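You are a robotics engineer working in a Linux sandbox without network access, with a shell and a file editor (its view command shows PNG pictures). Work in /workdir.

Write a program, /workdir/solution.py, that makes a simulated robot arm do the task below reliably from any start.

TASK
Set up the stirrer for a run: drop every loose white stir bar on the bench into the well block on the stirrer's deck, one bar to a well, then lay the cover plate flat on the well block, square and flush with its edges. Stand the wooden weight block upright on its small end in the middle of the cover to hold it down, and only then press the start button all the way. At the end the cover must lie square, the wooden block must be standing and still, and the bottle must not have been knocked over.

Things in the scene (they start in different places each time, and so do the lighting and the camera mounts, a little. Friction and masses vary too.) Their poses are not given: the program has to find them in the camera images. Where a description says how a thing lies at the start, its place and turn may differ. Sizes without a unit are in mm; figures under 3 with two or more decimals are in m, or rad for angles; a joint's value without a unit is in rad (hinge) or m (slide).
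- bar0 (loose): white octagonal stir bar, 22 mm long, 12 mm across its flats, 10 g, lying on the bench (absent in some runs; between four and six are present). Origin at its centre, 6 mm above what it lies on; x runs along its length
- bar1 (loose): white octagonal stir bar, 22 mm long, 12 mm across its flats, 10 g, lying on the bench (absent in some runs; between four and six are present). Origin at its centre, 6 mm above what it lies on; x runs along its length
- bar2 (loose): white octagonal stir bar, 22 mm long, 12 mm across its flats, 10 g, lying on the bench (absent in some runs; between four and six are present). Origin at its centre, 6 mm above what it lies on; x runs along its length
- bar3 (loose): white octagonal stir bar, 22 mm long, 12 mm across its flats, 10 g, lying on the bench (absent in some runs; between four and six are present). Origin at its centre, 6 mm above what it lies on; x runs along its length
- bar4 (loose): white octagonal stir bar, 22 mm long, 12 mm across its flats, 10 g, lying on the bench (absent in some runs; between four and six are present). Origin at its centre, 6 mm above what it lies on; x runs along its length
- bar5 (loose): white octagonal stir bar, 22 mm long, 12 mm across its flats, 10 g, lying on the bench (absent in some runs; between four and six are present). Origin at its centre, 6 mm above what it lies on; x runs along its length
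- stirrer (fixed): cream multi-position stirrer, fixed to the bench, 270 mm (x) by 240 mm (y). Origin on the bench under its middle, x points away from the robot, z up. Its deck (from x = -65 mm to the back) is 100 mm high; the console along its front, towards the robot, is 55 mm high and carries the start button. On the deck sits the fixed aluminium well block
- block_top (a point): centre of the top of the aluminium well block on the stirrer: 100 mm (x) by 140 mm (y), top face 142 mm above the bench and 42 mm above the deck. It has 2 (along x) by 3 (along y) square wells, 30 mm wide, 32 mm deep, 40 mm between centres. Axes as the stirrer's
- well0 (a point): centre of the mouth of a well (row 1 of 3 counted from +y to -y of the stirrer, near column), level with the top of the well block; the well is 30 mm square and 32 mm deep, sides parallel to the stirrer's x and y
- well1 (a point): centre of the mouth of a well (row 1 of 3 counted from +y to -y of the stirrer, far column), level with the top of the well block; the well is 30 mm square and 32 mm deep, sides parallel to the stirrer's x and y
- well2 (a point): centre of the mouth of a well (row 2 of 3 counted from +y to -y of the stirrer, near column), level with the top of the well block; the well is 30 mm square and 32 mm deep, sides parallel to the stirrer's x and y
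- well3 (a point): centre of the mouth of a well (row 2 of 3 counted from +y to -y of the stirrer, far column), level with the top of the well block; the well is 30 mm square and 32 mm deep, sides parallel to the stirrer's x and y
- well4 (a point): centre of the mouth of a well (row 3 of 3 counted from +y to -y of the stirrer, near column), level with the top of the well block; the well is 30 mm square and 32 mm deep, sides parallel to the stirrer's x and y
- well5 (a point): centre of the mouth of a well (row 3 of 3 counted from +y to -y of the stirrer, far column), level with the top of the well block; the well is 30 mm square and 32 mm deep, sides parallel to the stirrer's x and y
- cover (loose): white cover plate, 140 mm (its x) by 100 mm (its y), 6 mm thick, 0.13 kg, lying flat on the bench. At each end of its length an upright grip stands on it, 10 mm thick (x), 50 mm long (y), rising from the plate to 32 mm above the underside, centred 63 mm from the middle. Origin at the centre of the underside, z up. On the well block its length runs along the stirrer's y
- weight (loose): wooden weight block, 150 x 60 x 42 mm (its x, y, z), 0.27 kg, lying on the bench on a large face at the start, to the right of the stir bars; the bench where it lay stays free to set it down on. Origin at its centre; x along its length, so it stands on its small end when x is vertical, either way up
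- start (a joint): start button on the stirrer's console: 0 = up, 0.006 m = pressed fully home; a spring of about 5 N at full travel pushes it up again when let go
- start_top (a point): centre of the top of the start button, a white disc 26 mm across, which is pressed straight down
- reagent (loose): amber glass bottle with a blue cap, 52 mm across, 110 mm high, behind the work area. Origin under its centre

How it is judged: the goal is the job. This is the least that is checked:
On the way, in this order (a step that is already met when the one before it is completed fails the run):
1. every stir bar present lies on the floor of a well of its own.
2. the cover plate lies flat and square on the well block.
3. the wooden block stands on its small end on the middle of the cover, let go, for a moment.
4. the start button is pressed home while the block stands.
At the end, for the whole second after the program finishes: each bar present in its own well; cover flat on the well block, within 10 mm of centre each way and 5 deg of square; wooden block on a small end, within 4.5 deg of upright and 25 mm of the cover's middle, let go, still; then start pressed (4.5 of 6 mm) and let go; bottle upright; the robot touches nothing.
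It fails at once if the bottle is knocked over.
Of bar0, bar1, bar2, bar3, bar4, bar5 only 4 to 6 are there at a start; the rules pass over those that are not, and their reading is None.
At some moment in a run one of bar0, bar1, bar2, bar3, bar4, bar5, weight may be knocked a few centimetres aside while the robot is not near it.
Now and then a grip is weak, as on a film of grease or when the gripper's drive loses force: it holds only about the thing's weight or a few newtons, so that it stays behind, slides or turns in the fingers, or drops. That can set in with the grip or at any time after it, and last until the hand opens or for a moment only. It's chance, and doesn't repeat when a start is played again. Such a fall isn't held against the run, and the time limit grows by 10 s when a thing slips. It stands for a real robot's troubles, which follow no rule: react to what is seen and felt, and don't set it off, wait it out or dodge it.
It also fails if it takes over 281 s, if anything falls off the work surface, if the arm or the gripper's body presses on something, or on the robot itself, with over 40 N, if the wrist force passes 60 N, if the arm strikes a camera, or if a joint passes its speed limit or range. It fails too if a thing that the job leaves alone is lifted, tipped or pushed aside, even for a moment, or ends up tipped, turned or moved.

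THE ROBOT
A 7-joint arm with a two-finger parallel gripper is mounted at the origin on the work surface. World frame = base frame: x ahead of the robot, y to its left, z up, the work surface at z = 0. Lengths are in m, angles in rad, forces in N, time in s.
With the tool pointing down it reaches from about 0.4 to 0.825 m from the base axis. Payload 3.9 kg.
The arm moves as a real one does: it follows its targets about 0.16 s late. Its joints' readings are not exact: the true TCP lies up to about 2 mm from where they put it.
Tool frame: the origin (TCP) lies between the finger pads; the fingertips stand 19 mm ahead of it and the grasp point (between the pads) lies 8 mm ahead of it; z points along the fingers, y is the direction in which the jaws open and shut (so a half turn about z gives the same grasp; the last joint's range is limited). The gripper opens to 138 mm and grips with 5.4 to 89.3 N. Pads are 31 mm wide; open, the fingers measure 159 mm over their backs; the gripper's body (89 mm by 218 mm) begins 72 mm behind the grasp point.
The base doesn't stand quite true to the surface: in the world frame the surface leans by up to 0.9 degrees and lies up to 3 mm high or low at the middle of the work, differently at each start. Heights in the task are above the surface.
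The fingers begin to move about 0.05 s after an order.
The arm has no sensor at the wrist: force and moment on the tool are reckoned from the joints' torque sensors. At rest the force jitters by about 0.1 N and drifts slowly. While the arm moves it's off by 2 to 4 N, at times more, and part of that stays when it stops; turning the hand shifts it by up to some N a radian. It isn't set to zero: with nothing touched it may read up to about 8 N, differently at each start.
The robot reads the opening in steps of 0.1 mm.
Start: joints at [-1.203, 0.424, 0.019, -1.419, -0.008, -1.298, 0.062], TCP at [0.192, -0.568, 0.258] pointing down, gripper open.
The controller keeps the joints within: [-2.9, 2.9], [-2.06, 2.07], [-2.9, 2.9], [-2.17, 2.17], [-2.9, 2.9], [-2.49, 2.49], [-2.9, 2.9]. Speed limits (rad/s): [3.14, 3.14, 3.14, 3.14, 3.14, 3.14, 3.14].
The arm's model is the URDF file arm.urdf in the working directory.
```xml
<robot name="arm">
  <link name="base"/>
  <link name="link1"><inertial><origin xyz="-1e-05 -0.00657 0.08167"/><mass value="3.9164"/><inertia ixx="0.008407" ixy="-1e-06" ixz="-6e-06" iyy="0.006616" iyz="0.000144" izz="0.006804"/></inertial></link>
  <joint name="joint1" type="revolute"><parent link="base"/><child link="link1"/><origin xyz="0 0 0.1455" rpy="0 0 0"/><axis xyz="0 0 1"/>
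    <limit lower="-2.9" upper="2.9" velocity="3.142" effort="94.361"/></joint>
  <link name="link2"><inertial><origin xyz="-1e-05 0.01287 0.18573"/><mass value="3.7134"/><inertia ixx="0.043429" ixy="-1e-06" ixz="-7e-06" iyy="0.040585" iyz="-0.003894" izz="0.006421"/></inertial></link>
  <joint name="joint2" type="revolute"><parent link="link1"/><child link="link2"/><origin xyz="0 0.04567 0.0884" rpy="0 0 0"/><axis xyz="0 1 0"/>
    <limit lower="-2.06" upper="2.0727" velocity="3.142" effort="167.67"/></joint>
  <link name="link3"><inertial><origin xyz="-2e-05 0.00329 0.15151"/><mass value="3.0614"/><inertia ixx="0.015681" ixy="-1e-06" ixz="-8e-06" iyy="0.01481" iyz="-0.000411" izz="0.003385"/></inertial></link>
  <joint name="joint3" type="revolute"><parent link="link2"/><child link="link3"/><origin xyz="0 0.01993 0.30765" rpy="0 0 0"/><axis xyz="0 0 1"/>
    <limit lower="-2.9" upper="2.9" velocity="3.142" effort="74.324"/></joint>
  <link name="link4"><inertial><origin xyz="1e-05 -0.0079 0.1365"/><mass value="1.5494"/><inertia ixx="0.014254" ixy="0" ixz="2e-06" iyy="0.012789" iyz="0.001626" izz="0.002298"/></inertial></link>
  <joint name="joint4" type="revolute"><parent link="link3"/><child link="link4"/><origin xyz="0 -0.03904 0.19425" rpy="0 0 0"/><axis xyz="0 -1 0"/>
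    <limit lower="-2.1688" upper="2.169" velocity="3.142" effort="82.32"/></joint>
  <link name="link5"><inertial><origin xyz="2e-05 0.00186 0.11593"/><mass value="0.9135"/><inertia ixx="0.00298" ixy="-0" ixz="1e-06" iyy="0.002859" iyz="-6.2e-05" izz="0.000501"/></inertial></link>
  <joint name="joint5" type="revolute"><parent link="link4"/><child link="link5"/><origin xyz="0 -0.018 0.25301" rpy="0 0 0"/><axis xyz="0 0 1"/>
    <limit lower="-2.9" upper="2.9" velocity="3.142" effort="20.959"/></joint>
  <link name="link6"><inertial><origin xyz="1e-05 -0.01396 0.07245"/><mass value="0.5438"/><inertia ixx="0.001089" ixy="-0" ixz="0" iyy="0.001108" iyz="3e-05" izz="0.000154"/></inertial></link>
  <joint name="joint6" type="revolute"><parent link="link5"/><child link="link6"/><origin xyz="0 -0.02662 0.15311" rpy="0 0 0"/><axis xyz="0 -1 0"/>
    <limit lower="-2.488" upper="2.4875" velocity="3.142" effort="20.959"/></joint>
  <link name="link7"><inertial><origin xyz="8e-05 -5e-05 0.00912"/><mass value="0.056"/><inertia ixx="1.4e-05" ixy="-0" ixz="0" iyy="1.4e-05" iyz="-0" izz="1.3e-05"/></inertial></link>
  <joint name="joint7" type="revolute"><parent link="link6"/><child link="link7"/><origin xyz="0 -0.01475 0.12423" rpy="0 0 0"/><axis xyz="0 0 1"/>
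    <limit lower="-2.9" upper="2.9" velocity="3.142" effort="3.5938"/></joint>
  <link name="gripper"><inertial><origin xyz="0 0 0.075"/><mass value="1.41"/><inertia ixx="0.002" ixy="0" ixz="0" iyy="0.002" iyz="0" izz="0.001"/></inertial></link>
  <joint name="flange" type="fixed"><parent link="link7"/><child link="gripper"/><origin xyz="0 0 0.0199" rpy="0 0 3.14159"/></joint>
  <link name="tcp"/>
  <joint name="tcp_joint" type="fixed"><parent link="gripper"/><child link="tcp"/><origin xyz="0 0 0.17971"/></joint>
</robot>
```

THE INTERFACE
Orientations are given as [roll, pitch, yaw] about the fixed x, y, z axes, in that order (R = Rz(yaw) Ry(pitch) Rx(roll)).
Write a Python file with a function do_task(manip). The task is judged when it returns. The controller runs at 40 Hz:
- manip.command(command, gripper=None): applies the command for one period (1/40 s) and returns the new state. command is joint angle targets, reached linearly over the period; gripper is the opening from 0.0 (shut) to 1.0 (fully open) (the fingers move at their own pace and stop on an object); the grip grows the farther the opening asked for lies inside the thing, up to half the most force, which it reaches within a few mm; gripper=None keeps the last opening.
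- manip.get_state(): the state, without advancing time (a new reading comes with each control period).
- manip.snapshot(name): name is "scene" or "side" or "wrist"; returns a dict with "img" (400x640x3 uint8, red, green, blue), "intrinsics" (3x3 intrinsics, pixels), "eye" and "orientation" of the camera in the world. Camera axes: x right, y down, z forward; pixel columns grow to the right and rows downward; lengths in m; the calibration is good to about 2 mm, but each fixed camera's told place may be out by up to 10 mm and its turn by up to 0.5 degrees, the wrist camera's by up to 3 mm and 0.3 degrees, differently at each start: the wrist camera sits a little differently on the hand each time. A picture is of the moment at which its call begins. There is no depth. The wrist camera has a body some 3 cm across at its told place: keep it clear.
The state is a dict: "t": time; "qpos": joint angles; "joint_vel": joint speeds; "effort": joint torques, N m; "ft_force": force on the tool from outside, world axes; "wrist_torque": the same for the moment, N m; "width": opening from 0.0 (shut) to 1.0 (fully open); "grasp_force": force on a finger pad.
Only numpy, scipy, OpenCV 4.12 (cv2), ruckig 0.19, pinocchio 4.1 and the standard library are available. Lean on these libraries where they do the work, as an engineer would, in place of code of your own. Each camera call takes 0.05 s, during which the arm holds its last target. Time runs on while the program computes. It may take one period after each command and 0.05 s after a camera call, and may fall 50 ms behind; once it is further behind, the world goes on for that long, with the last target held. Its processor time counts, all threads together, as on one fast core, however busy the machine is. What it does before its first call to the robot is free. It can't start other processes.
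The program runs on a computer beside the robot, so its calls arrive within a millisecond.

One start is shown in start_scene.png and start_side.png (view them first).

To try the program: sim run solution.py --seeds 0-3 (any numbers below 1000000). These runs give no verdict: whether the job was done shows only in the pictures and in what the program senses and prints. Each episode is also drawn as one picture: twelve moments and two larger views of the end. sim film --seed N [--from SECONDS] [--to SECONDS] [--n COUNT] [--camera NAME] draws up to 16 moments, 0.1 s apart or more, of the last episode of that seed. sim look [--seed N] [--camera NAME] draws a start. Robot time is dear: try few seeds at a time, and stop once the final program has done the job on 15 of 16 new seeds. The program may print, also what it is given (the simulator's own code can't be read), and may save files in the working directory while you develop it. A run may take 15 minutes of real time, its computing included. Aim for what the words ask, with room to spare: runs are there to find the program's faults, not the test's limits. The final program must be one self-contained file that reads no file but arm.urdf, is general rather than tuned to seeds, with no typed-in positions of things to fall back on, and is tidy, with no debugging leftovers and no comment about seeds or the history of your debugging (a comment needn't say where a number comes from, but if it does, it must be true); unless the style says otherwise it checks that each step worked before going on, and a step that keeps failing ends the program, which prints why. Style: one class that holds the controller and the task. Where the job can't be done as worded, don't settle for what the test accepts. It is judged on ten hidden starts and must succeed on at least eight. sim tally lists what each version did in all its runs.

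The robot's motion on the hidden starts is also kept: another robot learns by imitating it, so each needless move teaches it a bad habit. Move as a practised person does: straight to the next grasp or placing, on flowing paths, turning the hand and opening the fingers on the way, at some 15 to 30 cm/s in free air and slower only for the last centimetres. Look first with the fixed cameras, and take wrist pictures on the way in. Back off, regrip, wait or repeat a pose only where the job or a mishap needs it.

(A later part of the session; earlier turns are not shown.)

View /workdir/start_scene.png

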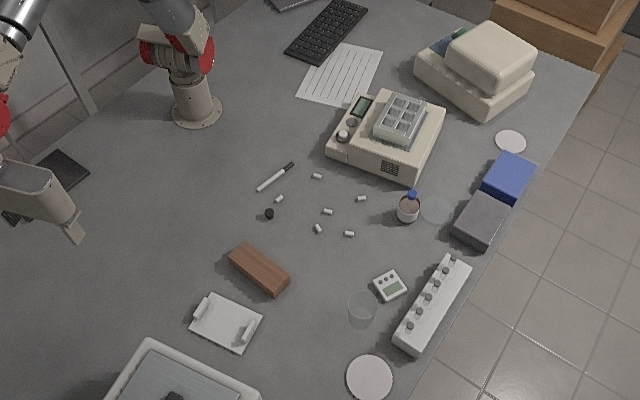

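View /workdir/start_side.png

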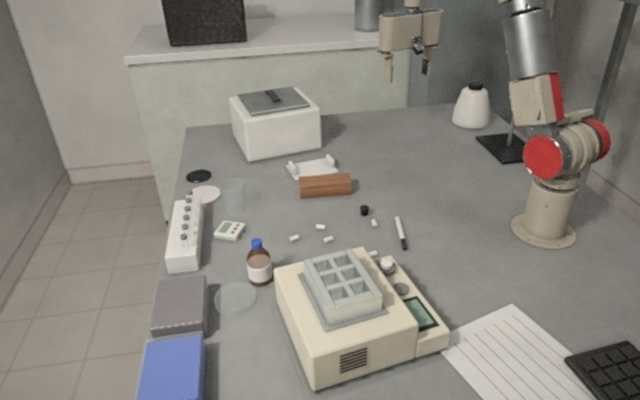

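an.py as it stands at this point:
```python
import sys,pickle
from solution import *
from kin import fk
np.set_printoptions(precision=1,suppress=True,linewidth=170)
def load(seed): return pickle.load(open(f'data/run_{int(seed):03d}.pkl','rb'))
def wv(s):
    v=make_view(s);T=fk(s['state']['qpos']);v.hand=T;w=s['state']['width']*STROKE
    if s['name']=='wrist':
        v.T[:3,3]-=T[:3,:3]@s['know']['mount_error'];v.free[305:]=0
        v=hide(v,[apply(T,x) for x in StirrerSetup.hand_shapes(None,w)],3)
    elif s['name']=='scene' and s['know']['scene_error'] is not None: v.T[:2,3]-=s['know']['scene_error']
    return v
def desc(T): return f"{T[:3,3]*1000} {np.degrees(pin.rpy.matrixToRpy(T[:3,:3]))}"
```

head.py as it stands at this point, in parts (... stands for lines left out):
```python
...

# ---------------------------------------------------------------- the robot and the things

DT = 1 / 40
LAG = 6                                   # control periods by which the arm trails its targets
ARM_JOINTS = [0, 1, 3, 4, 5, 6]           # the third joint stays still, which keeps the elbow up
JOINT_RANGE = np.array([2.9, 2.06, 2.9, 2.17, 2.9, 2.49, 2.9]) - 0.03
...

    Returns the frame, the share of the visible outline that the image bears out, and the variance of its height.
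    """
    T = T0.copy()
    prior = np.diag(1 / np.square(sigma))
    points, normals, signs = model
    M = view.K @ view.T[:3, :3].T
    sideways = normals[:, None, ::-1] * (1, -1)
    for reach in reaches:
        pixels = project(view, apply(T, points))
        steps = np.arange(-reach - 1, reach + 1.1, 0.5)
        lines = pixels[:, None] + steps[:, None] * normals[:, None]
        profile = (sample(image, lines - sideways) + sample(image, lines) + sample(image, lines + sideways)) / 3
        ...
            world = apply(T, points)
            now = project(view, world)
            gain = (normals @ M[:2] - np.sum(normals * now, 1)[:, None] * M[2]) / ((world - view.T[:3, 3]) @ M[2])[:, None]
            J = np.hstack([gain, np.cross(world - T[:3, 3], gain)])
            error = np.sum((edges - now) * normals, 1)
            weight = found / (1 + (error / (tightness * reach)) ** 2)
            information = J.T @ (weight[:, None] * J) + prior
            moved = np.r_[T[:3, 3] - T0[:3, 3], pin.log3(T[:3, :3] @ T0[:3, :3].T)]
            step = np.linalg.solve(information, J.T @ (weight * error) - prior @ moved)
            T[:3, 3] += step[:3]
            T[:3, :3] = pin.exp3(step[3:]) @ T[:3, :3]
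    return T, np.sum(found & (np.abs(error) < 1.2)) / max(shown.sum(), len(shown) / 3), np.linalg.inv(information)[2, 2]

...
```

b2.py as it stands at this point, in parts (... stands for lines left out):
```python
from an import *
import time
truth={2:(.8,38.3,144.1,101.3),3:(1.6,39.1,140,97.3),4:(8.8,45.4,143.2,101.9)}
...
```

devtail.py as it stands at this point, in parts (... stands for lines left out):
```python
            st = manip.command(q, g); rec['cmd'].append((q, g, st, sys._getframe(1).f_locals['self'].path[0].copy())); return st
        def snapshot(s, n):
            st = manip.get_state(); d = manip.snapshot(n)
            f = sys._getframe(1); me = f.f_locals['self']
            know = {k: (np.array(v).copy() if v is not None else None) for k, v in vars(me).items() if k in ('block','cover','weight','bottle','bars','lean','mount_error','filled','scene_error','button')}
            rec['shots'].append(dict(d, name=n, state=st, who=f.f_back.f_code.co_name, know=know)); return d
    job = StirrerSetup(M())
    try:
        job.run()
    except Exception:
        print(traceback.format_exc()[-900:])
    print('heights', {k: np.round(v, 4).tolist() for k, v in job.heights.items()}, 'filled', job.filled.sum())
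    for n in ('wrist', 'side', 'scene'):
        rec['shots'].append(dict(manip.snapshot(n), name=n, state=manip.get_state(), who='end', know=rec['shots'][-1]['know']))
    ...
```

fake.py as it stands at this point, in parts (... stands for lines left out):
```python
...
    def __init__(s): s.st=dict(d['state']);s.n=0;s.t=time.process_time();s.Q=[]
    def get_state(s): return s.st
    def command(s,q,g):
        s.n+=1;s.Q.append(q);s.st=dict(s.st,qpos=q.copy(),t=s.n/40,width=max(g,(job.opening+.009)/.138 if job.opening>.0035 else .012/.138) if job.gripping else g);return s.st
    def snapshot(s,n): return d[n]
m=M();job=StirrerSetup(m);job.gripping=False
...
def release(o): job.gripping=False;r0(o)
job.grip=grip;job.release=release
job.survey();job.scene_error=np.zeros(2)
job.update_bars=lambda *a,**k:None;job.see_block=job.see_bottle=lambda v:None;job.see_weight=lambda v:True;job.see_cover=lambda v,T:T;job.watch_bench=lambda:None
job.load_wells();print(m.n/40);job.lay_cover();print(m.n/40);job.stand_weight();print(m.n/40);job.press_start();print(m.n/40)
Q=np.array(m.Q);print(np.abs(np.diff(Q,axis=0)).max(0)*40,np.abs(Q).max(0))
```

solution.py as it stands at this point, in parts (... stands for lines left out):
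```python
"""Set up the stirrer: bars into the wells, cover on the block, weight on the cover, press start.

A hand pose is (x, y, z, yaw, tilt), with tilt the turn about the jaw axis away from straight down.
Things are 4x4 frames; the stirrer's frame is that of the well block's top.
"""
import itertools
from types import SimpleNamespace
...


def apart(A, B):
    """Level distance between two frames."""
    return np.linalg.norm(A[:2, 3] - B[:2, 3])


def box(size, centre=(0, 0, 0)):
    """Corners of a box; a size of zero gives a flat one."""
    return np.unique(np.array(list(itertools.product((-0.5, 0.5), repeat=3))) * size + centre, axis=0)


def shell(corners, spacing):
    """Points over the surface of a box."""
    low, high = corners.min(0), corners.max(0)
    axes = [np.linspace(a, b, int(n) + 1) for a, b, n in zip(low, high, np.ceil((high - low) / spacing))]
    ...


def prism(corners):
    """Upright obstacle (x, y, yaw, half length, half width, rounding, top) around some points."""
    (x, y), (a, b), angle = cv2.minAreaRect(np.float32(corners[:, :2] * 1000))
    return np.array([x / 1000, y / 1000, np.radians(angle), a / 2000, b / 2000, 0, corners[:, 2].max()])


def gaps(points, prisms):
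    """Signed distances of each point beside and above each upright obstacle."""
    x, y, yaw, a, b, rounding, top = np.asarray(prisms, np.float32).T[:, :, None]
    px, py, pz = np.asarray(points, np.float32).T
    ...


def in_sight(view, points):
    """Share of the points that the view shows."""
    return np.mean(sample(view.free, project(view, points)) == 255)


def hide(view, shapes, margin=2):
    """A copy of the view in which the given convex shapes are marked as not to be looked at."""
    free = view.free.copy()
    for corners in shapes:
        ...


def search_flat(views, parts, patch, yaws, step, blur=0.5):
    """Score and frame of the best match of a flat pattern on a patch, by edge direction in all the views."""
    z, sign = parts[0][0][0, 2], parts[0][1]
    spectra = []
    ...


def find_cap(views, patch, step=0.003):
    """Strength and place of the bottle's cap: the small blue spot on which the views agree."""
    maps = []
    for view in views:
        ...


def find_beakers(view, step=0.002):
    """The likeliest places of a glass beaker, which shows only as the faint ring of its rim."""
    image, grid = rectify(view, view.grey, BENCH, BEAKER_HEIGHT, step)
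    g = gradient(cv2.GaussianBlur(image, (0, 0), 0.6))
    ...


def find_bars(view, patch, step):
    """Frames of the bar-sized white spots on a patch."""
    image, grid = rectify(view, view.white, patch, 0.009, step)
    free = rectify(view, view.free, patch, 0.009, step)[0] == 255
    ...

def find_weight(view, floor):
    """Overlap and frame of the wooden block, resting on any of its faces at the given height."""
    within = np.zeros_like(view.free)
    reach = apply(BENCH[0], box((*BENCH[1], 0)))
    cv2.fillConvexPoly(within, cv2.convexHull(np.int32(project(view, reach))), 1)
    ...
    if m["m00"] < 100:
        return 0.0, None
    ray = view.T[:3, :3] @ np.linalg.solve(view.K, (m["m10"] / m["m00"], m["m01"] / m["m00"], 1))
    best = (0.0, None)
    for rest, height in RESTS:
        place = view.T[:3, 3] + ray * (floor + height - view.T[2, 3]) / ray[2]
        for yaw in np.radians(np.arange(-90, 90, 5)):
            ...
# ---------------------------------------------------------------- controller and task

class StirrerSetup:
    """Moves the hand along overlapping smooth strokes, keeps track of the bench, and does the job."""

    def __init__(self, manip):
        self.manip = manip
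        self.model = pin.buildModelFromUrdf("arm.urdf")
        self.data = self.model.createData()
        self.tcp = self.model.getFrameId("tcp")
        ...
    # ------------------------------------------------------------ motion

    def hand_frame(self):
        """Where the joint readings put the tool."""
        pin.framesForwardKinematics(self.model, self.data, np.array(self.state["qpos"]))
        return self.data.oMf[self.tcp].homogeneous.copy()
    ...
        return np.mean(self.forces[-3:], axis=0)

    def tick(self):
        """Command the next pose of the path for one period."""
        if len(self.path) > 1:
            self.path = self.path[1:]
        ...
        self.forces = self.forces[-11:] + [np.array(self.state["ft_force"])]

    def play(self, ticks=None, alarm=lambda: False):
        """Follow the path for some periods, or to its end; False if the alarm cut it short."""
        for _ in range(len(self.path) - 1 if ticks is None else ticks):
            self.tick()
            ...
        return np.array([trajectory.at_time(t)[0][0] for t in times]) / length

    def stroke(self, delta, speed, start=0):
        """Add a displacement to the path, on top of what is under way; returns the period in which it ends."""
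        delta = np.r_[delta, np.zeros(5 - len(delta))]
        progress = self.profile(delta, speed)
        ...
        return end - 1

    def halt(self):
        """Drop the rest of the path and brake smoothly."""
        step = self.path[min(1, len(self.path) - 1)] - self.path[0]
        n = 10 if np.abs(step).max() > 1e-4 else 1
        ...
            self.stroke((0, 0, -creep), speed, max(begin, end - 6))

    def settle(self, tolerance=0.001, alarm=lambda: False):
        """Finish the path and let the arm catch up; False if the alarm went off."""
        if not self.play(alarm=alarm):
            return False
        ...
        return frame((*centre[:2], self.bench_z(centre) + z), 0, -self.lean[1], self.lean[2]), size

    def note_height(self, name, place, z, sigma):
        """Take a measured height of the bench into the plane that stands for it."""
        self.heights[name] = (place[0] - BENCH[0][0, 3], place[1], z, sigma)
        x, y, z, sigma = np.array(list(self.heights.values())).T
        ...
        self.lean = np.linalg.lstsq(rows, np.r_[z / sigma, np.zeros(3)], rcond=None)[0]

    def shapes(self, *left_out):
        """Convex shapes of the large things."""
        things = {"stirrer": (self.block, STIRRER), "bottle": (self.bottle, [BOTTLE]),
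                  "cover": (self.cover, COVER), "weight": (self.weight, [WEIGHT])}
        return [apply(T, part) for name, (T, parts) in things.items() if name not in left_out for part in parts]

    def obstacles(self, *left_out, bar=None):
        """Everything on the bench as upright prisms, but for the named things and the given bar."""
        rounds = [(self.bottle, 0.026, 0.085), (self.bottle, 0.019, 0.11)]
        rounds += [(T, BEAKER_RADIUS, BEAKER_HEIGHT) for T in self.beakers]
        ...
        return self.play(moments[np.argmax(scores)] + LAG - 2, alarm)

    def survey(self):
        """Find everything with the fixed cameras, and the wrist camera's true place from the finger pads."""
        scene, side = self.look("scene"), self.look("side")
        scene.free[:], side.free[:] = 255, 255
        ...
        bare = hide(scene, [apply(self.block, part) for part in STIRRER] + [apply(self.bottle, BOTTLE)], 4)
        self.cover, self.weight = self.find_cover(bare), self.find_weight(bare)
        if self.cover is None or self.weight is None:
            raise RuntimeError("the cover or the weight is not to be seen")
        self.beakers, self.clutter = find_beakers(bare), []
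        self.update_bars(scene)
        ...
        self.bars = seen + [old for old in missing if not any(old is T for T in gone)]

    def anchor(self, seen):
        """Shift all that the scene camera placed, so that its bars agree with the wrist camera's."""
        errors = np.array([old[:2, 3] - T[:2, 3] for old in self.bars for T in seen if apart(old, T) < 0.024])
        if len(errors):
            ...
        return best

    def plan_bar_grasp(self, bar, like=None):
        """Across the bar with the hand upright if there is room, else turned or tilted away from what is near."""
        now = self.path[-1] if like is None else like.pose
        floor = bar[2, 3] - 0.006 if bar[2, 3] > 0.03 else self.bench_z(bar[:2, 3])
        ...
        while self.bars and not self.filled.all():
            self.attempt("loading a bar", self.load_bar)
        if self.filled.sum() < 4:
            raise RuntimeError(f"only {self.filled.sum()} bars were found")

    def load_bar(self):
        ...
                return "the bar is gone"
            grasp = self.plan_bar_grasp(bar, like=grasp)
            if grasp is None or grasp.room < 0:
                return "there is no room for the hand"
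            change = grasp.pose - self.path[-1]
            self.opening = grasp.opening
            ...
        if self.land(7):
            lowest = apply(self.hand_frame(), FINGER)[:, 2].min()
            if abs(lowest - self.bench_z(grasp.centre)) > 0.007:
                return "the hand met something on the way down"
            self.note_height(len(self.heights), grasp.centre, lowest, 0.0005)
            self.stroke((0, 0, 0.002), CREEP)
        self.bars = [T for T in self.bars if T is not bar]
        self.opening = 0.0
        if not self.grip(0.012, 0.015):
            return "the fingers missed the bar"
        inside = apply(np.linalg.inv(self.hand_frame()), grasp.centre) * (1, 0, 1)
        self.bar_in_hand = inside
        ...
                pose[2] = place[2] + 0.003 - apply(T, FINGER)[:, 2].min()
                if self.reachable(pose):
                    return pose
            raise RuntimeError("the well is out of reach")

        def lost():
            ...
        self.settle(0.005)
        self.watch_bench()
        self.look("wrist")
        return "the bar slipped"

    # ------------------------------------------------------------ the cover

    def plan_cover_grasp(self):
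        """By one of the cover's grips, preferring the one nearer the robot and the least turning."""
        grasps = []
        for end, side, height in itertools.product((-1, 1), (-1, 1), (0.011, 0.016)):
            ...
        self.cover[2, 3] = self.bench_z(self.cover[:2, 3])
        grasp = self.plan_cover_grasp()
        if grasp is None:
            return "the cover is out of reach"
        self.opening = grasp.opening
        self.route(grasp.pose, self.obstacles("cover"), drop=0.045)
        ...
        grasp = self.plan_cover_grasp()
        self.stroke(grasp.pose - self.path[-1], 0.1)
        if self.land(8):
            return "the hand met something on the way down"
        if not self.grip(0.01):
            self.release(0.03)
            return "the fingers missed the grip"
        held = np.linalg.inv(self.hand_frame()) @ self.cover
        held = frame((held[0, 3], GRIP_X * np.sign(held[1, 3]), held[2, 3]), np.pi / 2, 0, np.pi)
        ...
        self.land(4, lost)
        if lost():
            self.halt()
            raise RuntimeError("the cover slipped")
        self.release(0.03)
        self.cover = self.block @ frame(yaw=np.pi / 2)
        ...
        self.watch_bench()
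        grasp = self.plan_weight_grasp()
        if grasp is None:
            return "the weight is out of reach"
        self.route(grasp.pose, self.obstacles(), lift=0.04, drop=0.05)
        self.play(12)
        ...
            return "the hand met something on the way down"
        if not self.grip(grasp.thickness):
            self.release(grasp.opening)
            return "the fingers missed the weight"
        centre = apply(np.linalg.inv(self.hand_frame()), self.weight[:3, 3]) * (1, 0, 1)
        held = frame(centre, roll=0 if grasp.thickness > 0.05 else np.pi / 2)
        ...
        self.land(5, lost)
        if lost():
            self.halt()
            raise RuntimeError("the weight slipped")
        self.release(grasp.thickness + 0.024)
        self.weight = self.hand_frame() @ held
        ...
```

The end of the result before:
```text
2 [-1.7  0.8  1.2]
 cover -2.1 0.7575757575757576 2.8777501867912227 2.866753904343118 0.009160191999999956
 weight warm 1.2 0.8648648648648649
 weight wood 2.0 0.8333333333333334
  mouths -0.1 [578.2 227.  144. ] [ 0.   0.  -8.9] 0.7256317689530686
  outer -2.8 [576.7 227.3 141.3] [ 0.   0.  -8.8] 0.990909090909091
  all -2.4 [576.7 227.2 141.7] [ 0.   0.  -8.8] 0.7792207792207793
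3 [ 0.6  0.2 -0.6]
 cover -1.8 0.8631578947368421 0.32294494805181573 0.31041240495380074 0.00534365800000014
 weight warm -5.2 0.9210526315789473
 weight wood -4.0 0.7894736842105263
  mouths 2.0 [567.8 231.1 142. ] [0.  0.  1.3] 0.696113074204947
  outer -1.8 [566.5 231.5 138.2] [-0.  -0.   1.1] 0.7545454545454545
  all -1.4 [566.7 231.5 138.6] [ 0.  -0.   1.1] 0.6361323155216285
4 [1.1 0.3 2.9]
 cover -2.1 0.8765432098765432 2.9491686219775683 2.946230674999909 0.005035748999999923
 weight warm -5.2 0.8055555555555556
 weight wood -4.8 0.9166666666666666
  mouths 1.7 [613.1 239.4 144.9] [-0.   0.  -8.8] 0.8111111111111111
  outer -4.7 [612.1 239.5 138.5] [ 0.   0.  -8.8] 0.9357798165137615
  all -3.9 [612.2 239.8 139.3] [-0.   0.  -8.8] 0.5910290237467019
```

```bash
cd /workdir; export OPENBLAS_NUM_THREADS=1; python - <<'E'
s=open('head.py').read()
s=s.replace("    T = T0.copy()\n    prior = np.diag(1 / np.square(sigma))","    T, swell = T0.copy(), 0.0\n    prior = np.diag(1 / np.square([*sigma, SW[0]]))")
s=s.replace("    M = view.K @ view.T[:3, :3].T\n    sideways","    outward = np.where(signs < 0, -1.0, 1.0)\n    M = view.K @ view.T[:3, :3].T\n    sideways")
s=s.replace("        pixels = project(view, apply(T, points))\n        steps","        pixels = project(view, apply(T, points)) + swell * outward[:, None] * normals\n        steps")
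s=s.replace("J = np.hstack([gain, np.cross(world - T[:3, 3], gain)])","J = np.c_[gain, np.cross(world - T[:3, 3], gain), outward]")
s=s.replace("error = np.sum((edges - now) * normals, 1)","error = np.sum((edges - now) * normals, 1) - swell * outward")
s=s.replace("pin.log3(T[:3, :3] @ T0[:3, :3].T)]","pin.log3(T[:3, :3] @ T0[:3, :3].T), swell]")
s=s.replace("pin.exp3(step[3:]) @ T[:3, :3]","pin.exp3(step[3:6]) @ T[:3, :3]\n            swell += step[6]\n    SW[1]=swell")
s=s.replace("DT = 1 / 40","SW=[.5,0]\nDT = 1 / 40")
open('exp.py','w').write(s+open('tail.py').read())
E
sed 's/from an import \*/from an import *\nfrom exp import */; s/,1),q/,1),round(SW[1],2),q/; s/desc(T),q)/desc(T),round(SW[1],2),q)/' b2.py > b4.py; python b4.py
```

```text
2 [-1.7  0.8  1.2]
 cover -1.8 -0.07 0.7474747474747475 2.8777501867912227 2.8666613868787203 0.0047971110000000206
 weight warm 0.1 0.11 0.8648648648648649
 weight wood 2.7 -0.04 0.8055555555555556
  mouths -0.6 [577.7 227.1 143.5] [ 0.   0.  -8.8] -0.6 0.8618181818181818
  outer -3.4 [576.6 227.3 140.7] [-0.  -0.  -8.8] 0.29 0.9454545454545454
  all -1.6 [577.2 227.2 142.5] [ 0.   0.  -8.7] -0.69 0.8441558441558441
3 [ 0.6  0.2 -0.6]
 cover -2.7 0.23 0.8736842105263158 0.32294494805181573 0.31017039192459217 0.004354649999999904
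 weight warm -3.0 -0.44 1.0
 weight wood -2.9 -0.28 0.8157894736842105
  mouths -0.0 [567.4 231.1 140. ] [ 0.  -0.   1.3] -0.91 0.950530035335689
  outer -1.2 [566.7 231.5 138.8] [-0.  -0.   1.2] -0.37 0.7818181818181819
  all -0.9 [567.2 231.1 139.1] [ 0.  -0.   1.3] -1.05 0.8473282442748091
4 [1.1 0.3 2.9]
 cover -2.2 0.03 0.9135802469135802 2.9491686219775683 2.946238054208401 0.005833449999999907
 weight warm -5.2 -0.0 0.9166666666666666
 weight wood -4.8 0.0 0.9166666666666666
  mouths -0.2 [612.9 239.5 143. ] [-0.  -0.  -8.8] -0.81 0.9555555555555556
  outer -4.4 [612.1 239.4 138.8] [ 0.   0.  -8.8] -0.13 0.9541284403669725
  all -2.1 [612.6 239.5 141.1] [-0.   0.  -8.8] -1.17 0.920844327176781
```

```bash
cd /workdir; export OPENBLAS_NUM_THREADS=1; cat > head.py <<'E'
"""Set up the stirrer: bars into the wells, cover on the block, weight on the cover, press start.

A hand pose is (x, y, z, yaw, tilt), tilt being the turn about the jaw axis away from straight down.
Things are 4x4 frames; the stirrer's parts are given in the frame of the well block's top.
"""
import itertools
from collections import Counter
from types import SimpleNamespace

import cv2
import numpy as np
import pinocchio as pin
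import ruckig
from scipy import fft, signal

cv2.setNumThreads(1)


# ---------------------------------------------------------------- geometry

def frame(xyz=(0, 0, 0), yaw=0.0, pitch=0.0, roll=0.0):
    T = np.eye(4)
    T[:3, :3] = pin.rpy.rpyToMatrix(float(roll), float(pitch), float(yaw))
    T[:3, 3] = xyz
    return T


def tool_frame(pose):
    return frame(pose[:3], pose[3], pose[4], np.pi)


def apply(T, points):
    return np.asarray(points) @ T[:3, :3].T + T[:3, 3]


def yaw_of(T):
    return np.arctan2(T[1, 0], T[0, 0])


def bearing_of(place):
    return np.arctan2(place[1], place[0])


def wrap(angle, period=2 * np.pi):
    return (angle + period / 2) % period - period / 2


def apart(A, B):
    """Level distance between two frames."""
    return np.linalg.norm(A[:2, 3] - B[:2, 3])


def box(size, centre=(0, 0, 0)):
    """Corners of a box; a size of zero gives a flat one."""
    return np.unique(np.array(list(itertools.product((-0.5, 0.5), repeat=3))) * size + centre, axis=0)


def shell(corners, spacing):
    """Points over the surface of a box."""
    low, high = corners.min(0), corners.max(0)
    axes = [np.linspace(a, b, int(n) + 1) for a, b, n in zip(low, high, np.ceil((high - low) / spacing))]
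    points = np.array(list(itertools.product(*axes)))
    return points[np.any((points == low) | (points == high), axis=1)]


def ring(radius, z=0.0, n=16):
    angle = np.arange(n) * 2 * np.pi / n
    return np.c_[radius * np.cos(angle), radius * np.sin(angle), np.full(n, z)]


def prism(corners):
    """Upright obstacle (x, y, yaw, half length, half width, rounding, top) around some points."""
    (x, y), (a, b), angle = cv2.minAreaRect(np.float32(corners[:, :2] * 1000))
    return np.array([x / 1000, y / 1000, np.radians(angle), a / 2000, b / 2000, 0, corners[:, 2].max()])


def gaps(points, prisms):
    """Signed distances of each point beside and above each upright obstacle."""
    x, y, yaw, a, b, rounding, top = np.asarray(prisms, np.float32).T[:, :, None]
    px, py, pz = np.asarray(points, np.float32).T
    u = np.abs((px - x) * np.cos(yaw) + (py - y) * np.sin(yaw)) - a
    v = np.abs((py - y) * np.cos(yaw) - (px - x) * np.sin(yaw)) - b
    return np.sqrt(np.maximum(u, 0) ** 2 + np.maximum(v, 0) ** 2) + np.minimum(np.maximum(u, v), 0) - rounding, pz - top


# ---------------------------------------------------------------- the robot and the things

DT = 1 / 40
LAG = 6                                     # control periods by which the arm trails its targets
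ARM_JOINTS = [0, 1, 3, 4, 5, 6]             # the third joint stays still, which keeps the elbow up
JOINT_RANGE = np.array([2.9, 2.06, 2.9, 2.17, 2.9, 2.49, 2.9]) - 0.03
JOINT_STEP = 2.6 * DT
CRUISE, HOIST, EASE, CREEP = 0.25, 0.17, 0.06, 0.025   # speeds: across, up or down, on arrival, into contact
STROKE = 0.138
TIP = 0.019
BODY = box((0.091, 0.218, 0.11), (-0.0175, 0, -0.119))   # it stands out more on the side away from the camera
HAND = np.vstack([shell(BODY[BODY[:, 2] > -0.1], (0.023, 0.013, 1)), shell(BODY, (0.1, 0.028, 0.037)),
                  box((0.034, 0.034, 0.034), (0.069, -0.003, -0.158))])
FINGER = box((0.031, 0.011, 0.083), (0, 0, TIP - 0.0415))
FINGER_POINTS = np.array(list(itertools.product((-0.0155, 0, 0.0155), (-0.0055, 0.0055), (TIP, -0.005, -0.035))))

# A pattern is a list of convex parts, each marked as lighter (1) or darker (-1) than its ground, or as either (0).
PAD_FACES = [(box((0.03, 0, 0.024), (0, y, 0.0065)), -1) for y in (-0.0686, 0.0698)]
BLOCK_HEIGHT = 0.142
WELLS = np.array([(x, y, 0.0) for y in (0.04, 0.0, -0.04) for x in (0.02, -0.02)])   # in the order they are filled
MOUTHS = [(box((0.03, 0.03, 0), centre), -1) for centre in WELLS]
STIRRER = [box((0.07, 0.24, 0.055), (-0.135, 0, -0.1145)), box((0.2, 0.24, 0.1), (0, 0, -0.092)),
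           box((0.1, 0.14, 0.042), (0, 0, -0.021))]      # console, deck, well block
BUTTON = [(ring(0.013, n=12), 1)]
BUTTON_HEIGHT = 0.076
BAR = box((0.022, 0.012, 0.012))
PLATE = [(box((0.14, 0.1, 0), (0, 0, 0.006)), 1)]
GRIP_X = 0.063
COVER = [box((0.14, 0.1, 0.006), (0, 0, 0.003))] + [box((0.01, 0.05, 0.026), (x, 0, 0.019)) for x in (-GRIP_X, GRIP_X)]
WEIGHT_SIZE = np.array([0.15, 0.06, 0.042])
WEIGHT = box(WEIGHT_SIZE)
RESTS = [(frame(), 0.021), (frame(roll=np.pi / 2), 0.03), (frame(pitch=np.pi / 2), 0.075)]   # turn, height of centre
BOTTLE = np.vstack([ring(0.026), ring(0.026, 0.08), ring(0.014, 0.11)])
BEAKER_RADIUS, BEAKER_HEIGHT = 0.0315, 0.085
BENCH_CENTRE, BENCH_SIZE = np.array([0.575, 0.0]), (0.65, 1.2)   # the part of the bench within reach
BENCH = (frame((*BENCH_CENTRE, 0)), BENCH_SIZE)


# ---------------------------------------------------------------- vision

def make_view(shot):
    """A picture as maps of brightness, whiteness, warmth (red against blue) and redness, with its camera."""
    red, green, blue = (channel.astype(np.float32) for channel in cv2.split(shot["img"]))
    roll, pitch, yaw = shot["orientation"]
    return SimpleNamespace(grey=(red + green + blue) / 3, white=np.minimum(np.minimum(red, green), blue),
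                           warm=(red - blue) / (red + blue + 20) * 255, red=(red - green) / (red + green + 20) * 255,
                           K=np.asarray(shot["intrinsics"]), T=frame(shot["eye"], yaw, pitch, roll),
                           free=np.full(red.shape, 255, np.uint8))


def changed(view, **fields):
    return SimpleNamespace(**{**vars(view), **fields})


def project(view, points):
    local = (np.asarray(points) - view.T[:3, 3]) @ view.T[:3, :3] @ view.K.T
    return local[..., :2] / np.maximum(local[..., 2:], 1e-3)


def sample(image, pixels):
    pixels = np.asarray(pixels, np.float32)
    return cv2.remap(image, pixels.reshape(-1, pixels.shape[-2], 2), None, cv2.INTER_LINEAR).reshape(pixels.shape[:-1])


def in_sight(view, points):
    """Share of the points that the view shows."""
    return np.mean(sample(view.free, project(view, points)) == 255)


def hide(view, shapes, margin=2):
    """A copy of the view in which the given convex shapes are marked as not to be looked at."""
    free = view.free.copy()
    for corners in shapes:
        if np.min((corners - view.T[:3, 3]) @ view.T[:3, 2]) > 0.01:
            hull = cv2.convexHull(np.round(project(view, corners)).astype(np.int32))
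            cv2.fillConvexPoly(free, hull, 0)
            cv2.polylines(free, [hull], True, 0, 2 * margin)
    return changed(view, free=free)


def rectify(view, image, patch, z, step):
    """The image redrawn on a flat patch (frame, size) raised by z, and the map from its pixels to places."""
    plane, size = patch
    n = np.round(np.asarray(size) / step).astype(int)
    grid = plane @ np.array([[step, 0, step * (1 - n[0]) / 2], [0, step, step * (1 - n[1]) / 2], [0, 0, z], [0, 0, 1]])
    H = view.K @ (np.linalg.inv(view.T) @ grid)[:3]
    return cv2.warpPerspective(image, H, tuple(n.tolist()), flags=cv2.INTER_LINEAR | cv2.WARP_INVERSE_MAP), grid[:3]


def square(size, step):
    return np.ones((int(size / step) | 1,) * 2, np.uint8)


def gradient(image):
    return (cv2.Sobel(image, cv2.CV_32F, 1, 0) + 1j * cv2.Sobel(image, cv2.CV_32F, 0, 1)) / 8


def search_flat(views, parts, patch, degrees, step, blur=0.5):
    """Score and frame of the best match of a flat pattern on a patch, by edge direction in all the views."""
    z, sign = parts[0][0][0, 2], parts[0][1]
    spectra = []
    for view in views:
        image, grid = rectify(view, view.white, patch, z, step)
        g = gradient(cv2.GaussianBlur(np.log(image + 20), (0, 0), blur))
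        spectra.append(fft.fft2(g / (np.abs(g) + 0.04) * (rectify(view, view.free, patch, z, step)[0] == 255)))
    half = int(max(np.hypot(*corners[:, :2].T).max() for corners, _ in parts) / step) + 2
    best = (-np.inf, None)
    for yaw in np.radians(degrees):
        fine = np.zeros((8 * half + 4,) * 2, np.uint8)
        for corners, _ in parts:
            pixels = 4 * (apply(frame(yaw=yaw), corners)[:, :2] / step + half) + 2
            cv2.fillConvexPoly(fine, cv2.convexHull(np.int32(pixels)), 255)
        pattern = gradient(cv2.resize(fine, None, fx=0.25, fy=0.25, interpolation=cv2.INTER_AREA)) * sign
        pattern = fft.fft2(pattern / np.abs(pattern).sum(), image.shape).conj()
        scores = [fft.ifft2(spectrum * pattern).real.astype(np.float32) for spectrum in spectra]
        total = (scores[0] + sum(cv2.dilate(score, square(0.05, step)) for score in scores[1:])) / len(views)
        _, top, _, (u, v) = cv2.minMaxLoc(total[:-2 * half, :-2 * half])
        if top > best[0]:
            best = (top, frame(grid @ (u + half, v + half, 1) - (0, 0, z), yaw_of(patch[0]) + yaw))
    return best


def outline(view, T, parts, spacing):
    """Points along the silhouette of each convex part, their outward normals in the image, and the parts' marks."""
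    points, normals, signs = [], [], []
    for corners, sign in parts:
        pixels = project(view, apply(T, corners))
        order = cv2.convexHull(np.float32(pixels), returnPoints=False).ravel()
        for i, j in zip(order, np.roll(order, -1)):
            edge = pixels[j] - pixels[i]
            length = np.hypot(*edge) + 1e-9
            n = int(np.clip(length / spacing + 0.5, 1, 30))
            along = 0.04 + 0.92 * (np.arange(n)[:, None] + 0.5) / n
            points.append(corners[i] + along * (corners[j] - corners[i]))
            normals.append(np.tile([edge[1] / length, -edge[0] / length], (n, 1)))
            signs.append(np.full(n, sign))
    return np.vstack(points), np.vstack(normals), np.concatenate(signs)


def fit_edges(view, image, model, T0, sigma, reaches, floor=2.0, bevel=0.5):
    """Shift and turn a frame, as far as sigma allows on each axis, to lay its outline on the image's edges.

    Edges are sought within each of the reaches in turn, and may all lie in or out by about bevel (both in pixels).
    Returns the frame and the share of the visible outline that the image bears out.
    """
    T, swell = T0.copy(), 0.0
    prior = np.diag(1 / np.square([*sigma, bevel]))
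    points, normals, signs = model
    M = view.K @ view.T[:3, :3].T
    sideways = normals[:, None, ::-1] * (1, -1)
    for reach in reaches:
        pixels = project(view, apply(T, points)) + swell * normals
        steps = np.arange(-reach - 1, reach + 1.1, 0.5)
        lines = pixels[:, None] + steps[:, None] * normals[:, None]
        profile = (sample(image, lines - sideways) + sample(image, lines) + sample(image, lines + sideways)) / 3
        slope = profile[:, :-2] - profile[:, 2:]
        slope = np.where(signs[:, None] == 0, np.abs(slope), slope * signs[:, None])
        best = np.argmax((slope * np.exp(-0.3 * (steps[1:-1] / reach) ** 2))[:, 1:-1], axis=1) + 1
        before, peak, after = (slope[np.arange(len(best)), best + k] for k in (-1, 0, 1))
        shown = sample(view.free, lines).min(axis=1) == 255
        found = shown & (peak > floor) & (peak >= before) & (peak >= after)
        offset = steps[best + 1] + 0.25 * (before - after) / np.minimum(before - 2 * peak + after, -1e-6)
        edges = pixels + np.where(found, offset, 0)[:, None] * normals
        for tightness in (1.0, 0.5, 0.25):
            world = apply(T, points)
            now = project(view, world)
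            depth = (world - view.T[:3, 3]) @ M[2]
            gain = (normals @ M[:2] - np.sum(normals * now, 1)[:, None] * M[2]) / depth[:, None]
            J = np.c_[gain, np.cross(world - T[:3, 3], gain), np.ones(len(points))]
            error = np.sum((edges - now) * normals, 1) - swell
            weight = found / (1 + (error / (tightness * reach)) ** 2)
            moved = np.r_[T[:3, 3] - T0[:3, 3], pin.log3(T[:3, :3] @ T0[:3, :3].T), swell]
            step = np.linalg.solve(J.T @ (weight[:, None] * J) + prior, J.T @ (weight * error) - prior @ moved)
            T[:3, 3] += step[:3]
            T[:3, :3] = pin.exp3(step[3:6]) @ T[:3, :3]
            swell += step[6]
    return T, np.sum(found & (np.abs(error) < 1.2)) / max(shown.sum(), len(shown) / 3)


def fit_resting(view, image, parts, T, reaches, rise=1e-4, lean=1e-4):
    """Fit a thing that rests on something; rise and lean say how unsure its height and its level are."""
    model = outline(view, T, parts, min(2 + reaches[0] / 2, 6))
    return fit_edges(view, image, model, T, (0.01, 0.01, rise, lean, lean, 0.2), reaches)


def find_cap(views, patch, step):
    """Strength and place of the bottle's cap: the small blue spot on which the views agree."""
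    maps = []
    for view in views:
        warm, grid = rectify(view, view.warm, patch, 0.107, step)
        blue = np.clip(-warm, -5, 60)
        blue -= cv2.morphologyEx(blue, cv2.MORPH_OPEN, square(0.05, step))
        maps.append(cv2.GaussianBlur(blue, (0, 0), 0.008 / step))
    total = maps[0] + sum(cv2.dilate(other, square(0.05, step)) for other in maps[1:])
    _, top, _, (u, v) = cv2.minMaxLoc(total)
    return top / len(views), frame(grid @ (u, v, 1) - (0, 0, 0.107))


def find_beakers(view, step=0.002):
    """The likeliest places of a glass beaker, which shows only as the faint ring of its rim."""
    image, grid = rectify(view, view.grey, BENCH, BEAKER_HEIGHT, step)
    g = gradient(cv2.GaussianBlur(image, (0, 0), 0.6))
    direction = g ** 2 / (np.abs(g) ** 2 + 1) * (rectify(view, view.free, BENCH, BEAKER_HEIGHT, step)[0] == 255)
    direction[cv2.dilate(np.abs(g), square(0.006, step)) > 8] = 0
    n = int(BEAKER_RADIUS / step) + 4
    v, u = np.mgrid[-n:n + 1, -n:n + 1]
    band = np.exp(-(np.hypot(u, v) - BEAKER_RADIUS / step) ** 2 / 3)
    score = np.float32(signal.fftconvolve(direction, band * np.exp(-2j * np.arctan2(v, u)) / band.sum(), "same").real)
    peaks = np.argwhere((score > 0.25) & (score >= cv2.dilate(score, square(0.08, step))))
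    peaks = sorted(peaks, key=lambda peak: -score[tuple(peak)])[:3]
    return [frame(grid @ (u, v, 1) - (0, 0, BEAKER_HEIGHT)) for v, u in peaks]


def find_clutter(view, step=0.002):
    """Outlines of the small white or black things on the bench."""
    image, grid = rectify(view, view.white, BENCH, 0.008, step)
    ground = cv2.medianBlur(np.uint8(image), int(0.11 / step) | 1) + 1.0
    odd = ((image > 1.3 * ground) | (image < 0.5 * ground)) & (rectify(view, view.free, BENCH, 0.008, step)[0] == 255)
    odd = cv2.morphologyEx(np.uint8(odd), cv2.MORPH_CLOSE, square(0.006, step))
    contours = cv2.findContours(odd, cv2.RETR_EXTERNAL, cv2.CHAIN_APPROX_SIMPLE)[0]
    return [np.c_[c[:, 0], np.ones(len(c))] @ grid.T for c in contours if 1e-4 < cv2.contourArea(c) * step ** 2 < 6e-3]


def find_bars(view, patch, step):
    """Frames of the bar-sized white spots on a patch."""
    image, grid = rectify(view, view.white, patch, 0.009, step)
    free = rectify(view, view.free, patch, 0.009, step)[0] == 255
    ground = cv2.medianBlur(np.uint8(image), int(0.045 / step) | 1)
    smooth = cv2.GaussianBlur(image, (0, 0), 0.003 / step)
    peaks = (smooth > 1.08 * ground + 4) & free & (smooth >= cv2.dilate(smooth, square(0.016, step)))
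    n = int(0.027 / step)
    bars = []
    for v, u in np.argwhere(peaks[n:-n, n:-n]) + n:
        window = np.s_[v - n:v + n + 1, u - n:u + n + 1]
        white = np.uint8(image[window] > 0.45 * ground[v, u] + 0.55 * smooth[v, u]) & free[window]
        labels = cv2.connectedComponents(white, connectivity=4)[1]
        spot = labels == labels[n, n]
        if not white[n, n] or spot.sum() < 8 or not free[window][cv2.dilate(np.uint8(spot), square(3, 1)) > 0].all():
            continue
        pixels = np.argwhere(spot)[:, ::-1]
        spread, axes = np.linalg.eigh(np.cov(pixels.T) * step ** 2)
        width, length = np.sqrt(12 * np.abs(spread))
        place = grid @ (*(pixels.mean(0) + (u - n, v - n)), 1) - (0, 0, 0.003)
        T = frame(place, yaw_of(patch[0]) + bearing_of(axes[:, 1]))
        shaped = 0.017 < length < 0.029 and 0.005 < width < min(0.016, 0.72 * length)
        if shaped and white.sum() - spot.sum() < 0.15 * white.size and all(apart(T, other) > 0.01 for other in bars):
            bars.append(T)
    return bars


def well_contrast(view, block):
    """For each well, how much the lightest part of its floor outshines the darkest; NaN if too little of it shows."""
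    across = np.linspace(-0.013, 0.013, 14)
    floor = np.array(list(itertools.product(across, across, [-0.024])))
    eye = apply(np.linalg.inv(block), view.T[:3, 3])
    image = cv2.blur(view.white, (5, 5))
    contrast = np.full(len(WELLS), np.nan)
    for k, well in enumerate(WELLS):
        at_mouth = floor + (eye - well - floor) * 0.024 / (eye[2] + 0.024)
        pixels = project(view, apply(block, well + floor))
        shown = (np.abs(at_mouth[:, :2]).max(1) < 0.0135) & (sample(view.free, pixels) == 255)
        if shown.mean() > 0.35:
            dark, light = np.percentile(sample(image, pixels)[shown], (20, 92))
            contrast[k] = light - dark
    return contrast


def wood_mask(view):
    wood = np.uint8((cv2.blur(view.red, (3, 3)) > 18) & (cv2.blur(view.warm, (3, 3)) > 28)) & view.free
    return cv2.morphologyEx(wood, cv2.MORPH_CLOSE, square(5, 1))


def find_wood(view, floor, rests):
    """Overlap and frame of the wooden block that best explains the largest wood-coloured patch, on a given floor."""
    within = np.zeros_like(view.free)
    reach = apply(BENCH[0], box((*BENCH_SIZE, 0.3 * (view.T[2, 3] > 0.6)), (0, 0, 0.15 * (view.T[2, 3] > 0.6))))
    cv2.fillConvexPoly(within, cv2.convexHull(np.int32(project(view, reach))), 1)
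    contours = cv2.findContours(wood_mask(view) & within, cv2.RETR_EXTERNAL, cv2.CHAIN_APPROX_SIMPLE)[0]
    best = (0.0, None)
    for contour in sorted(contours, key=cv2.contourArea)[-3:]:
        blob = np.float32(cv2.convexHull(contour))
        m = cv2.moments(blob)
        if m["m00"] < 300:
            continue
        ray = view.T[:3, :3] @ np.linalg.solve(view.K, (m["m10"] / m["m00"], m["m01"] / m["m00"], 1))
        for (rest, height), yaw in itertools.product(rests, np.radians(np.arange(-90, 90, 5))):
            T = frame(view.T[:3, 3] + ray * (floor + height - view.T[2, 3]) / ray[2], yaw) @ rest
            if np.hypot(*T[:2, 3]) > 0.9:
                break
            hull = cv2.convexHull(np.float32(project(view, apply(T, WEIGHT))))
            common = cv2.intersectConvexConvex(hull, blob)[0]
            overlap = common / (cv2.contourArea(hull) + m["m00"] - common)
            if overlap > best[0]:
                best = (overlap, T)
    return best
E
python - <<'E'
s=open('head.py').read()
a=s.index('    within = np.zeros_like(view.free)');b=s.index('    best = (0.0, None)\n    for contour')
s=s[:a]+"    contours = cv2.findContours(wood_mask(view), cv2.RETR_EXTERNAL, cv2.CHAIN_APPROX_SIMPLE)[0]\n"+s[b:]
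s=s.replace("sorted(contours, key=cv2.contourArea)[-3:]","contours").replace("best explains the largest wood-coloured patch, on a given floor","best explains a wood-coloured patch, resting at a given height").replace("if np.hypot(*T[:2, 3]) > 0.9:","if not 0.3 < np.hypot(*T[:2, 3]) < 0.9:")
open('head.py','w').write(s)
E
cat > tail.py <<'E'


# ---------------------------------------------------------------- controller and task

class StirrerSetup:
    """Moves the hand along overlapping smooth strokes, keeps track of the bench, and does the job.

    Each step of the job returns None, or what went wrong. What is seen on the way to the next step can
    undo an earlier one, which is then done again.
    """

    def __init__(self, manip):
        self.manip = manip
        self.model = pin.buildModelFromUrdf("arm.urdf")
        self.data = self.model.createData()
        self.tcp = self.model.getFrameId("tcp")
        self.otg = ruckig.Ruckig(1)
        self.state = manip.get_state()
        self.q = np.array(self.state["qpos"])
        T = self.hand_frame()
        self.path = np.array([[*T[:3, 3], yaw_of(T), 0.0]])   # the pose last commanded, then those to come
        self.opening = self.held_width = STROKE
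        self.history = [(self.state["ft_force"][2], T[2, 3])] * 8   # upward force and height of the tool

        self.mount_error = np.zeros(3)    # of the wrist camera, in the tool frame
        self.scene_error = None           # of the scene camera, on the bench
        self.eye = None                   # the wrist camera as seen from the tool frame
        self.heights = {}                 # measurements of the bench's surface
        self.plane, self.plane_doubt = np.zeros(3), np.diag([0.003, 0.008, 0.008]) ** 2
        self.block = self.button = self.cover = self.weight = self.bottle = None
        self.bars, self.phantoms, self.beakers, self.clutter = [], [], [], []

        self.filled = np.zeros(len(WELLS), bool)
        self.unchecked_well = None
        self.covered = self.weighted = self.pressed = False

    def run(self):
        self.survey()
        failures = Counter()
        while step := self.next_step():
            trouble = step()
            if trouble:
                print(f"{self.state['t']:.1f} s, {step.__name__}: {trouble}")
                failures[step.__name__] += 1
                if failures[step.__name__] > 7:
                    raise RuntimeError(f"{step.__name__} keeps failing: {trouble}")
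        print(f"Done after {self.state['t']:.1f} s, with {self.filled.sum()} bars in the wells.")

    def next_step(self):
        if not self.covered:
            return self.load_bar if self.bars and not self.filled.all() else self.lay_cover
        if not self.weighted:
            return self.stand_weight
        return None if self.pressed else self.press_start

    # ------------------------------------------------------------ motion

    @property
    def width(self):
        return self.state["width"] * STROKE

    def hand_frame(self):
        """Where the joint readings put the tool."""
        pin.framesForwardKinematics(self.model, self.data, np.array(self.state["qpos"]))
        return self.data.oMf[self.tcp].homogeneous.copy()

    def solve(self, pose, q, rounds=2):
        goal, q = tool_frame(pose), q.copy()
        for _ in range(rounds):
            J = pin.computeFrameJacobian(self.model, self.data, q, self.tcp, pin.LOCAL_WORLD_ALIGNED)[:, ARM_JOINTS]
            now = pin.updateFramePlacement(self.model, self.data, self.tcp)
            error = np.r_[goal[:3, 3] - now.translation, pin.log3(goal[:3, :3] @ now.rotation.T)]
            q[ARM_JOINTS] += np.clip(np.linalg.solve(J.T @ J + 1e-5 * np.eye(6), J.T @ error), -0.4, 0.4)
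        return q

    def reachable(self, pose):
        """Whether the arm can take a pose, and one a hand's breadth above it, clear of its limits and singularities."""
        bearing = bearing_of(pose)
        q = np.array([bearing, 0.6, self.q[2], -1.5, 0, -1.0, bearing - pose[3]])
        for rise in (0, 0.1):
            q = self.solve(pose + (0, 0, rise, 0, 0), q, 7)
            if np.any(np.abs(q) > JOINT_RANGE) or q[3] > -0.45 or q[5] > -0.35:
                return False
        return abs(bearing - pose[3]) < 2.5

    def tick(self):
        """Command the next pose of the path for one period."""
        if len(self.path) > 1:
            self.path = self.path[1:]
        q = np.clip(self.solve(self.path[0], self.q), -JOINT_RANGE, JOINT_RANGE)
        self.q += (q - self.q) / max(1.0, np.abs(q - self.q).max() / JOINT_STEP)
        self.state = self.manip.command(self.q.copy(), float(np.clip(self.opening / STROKE, 0, 1)))
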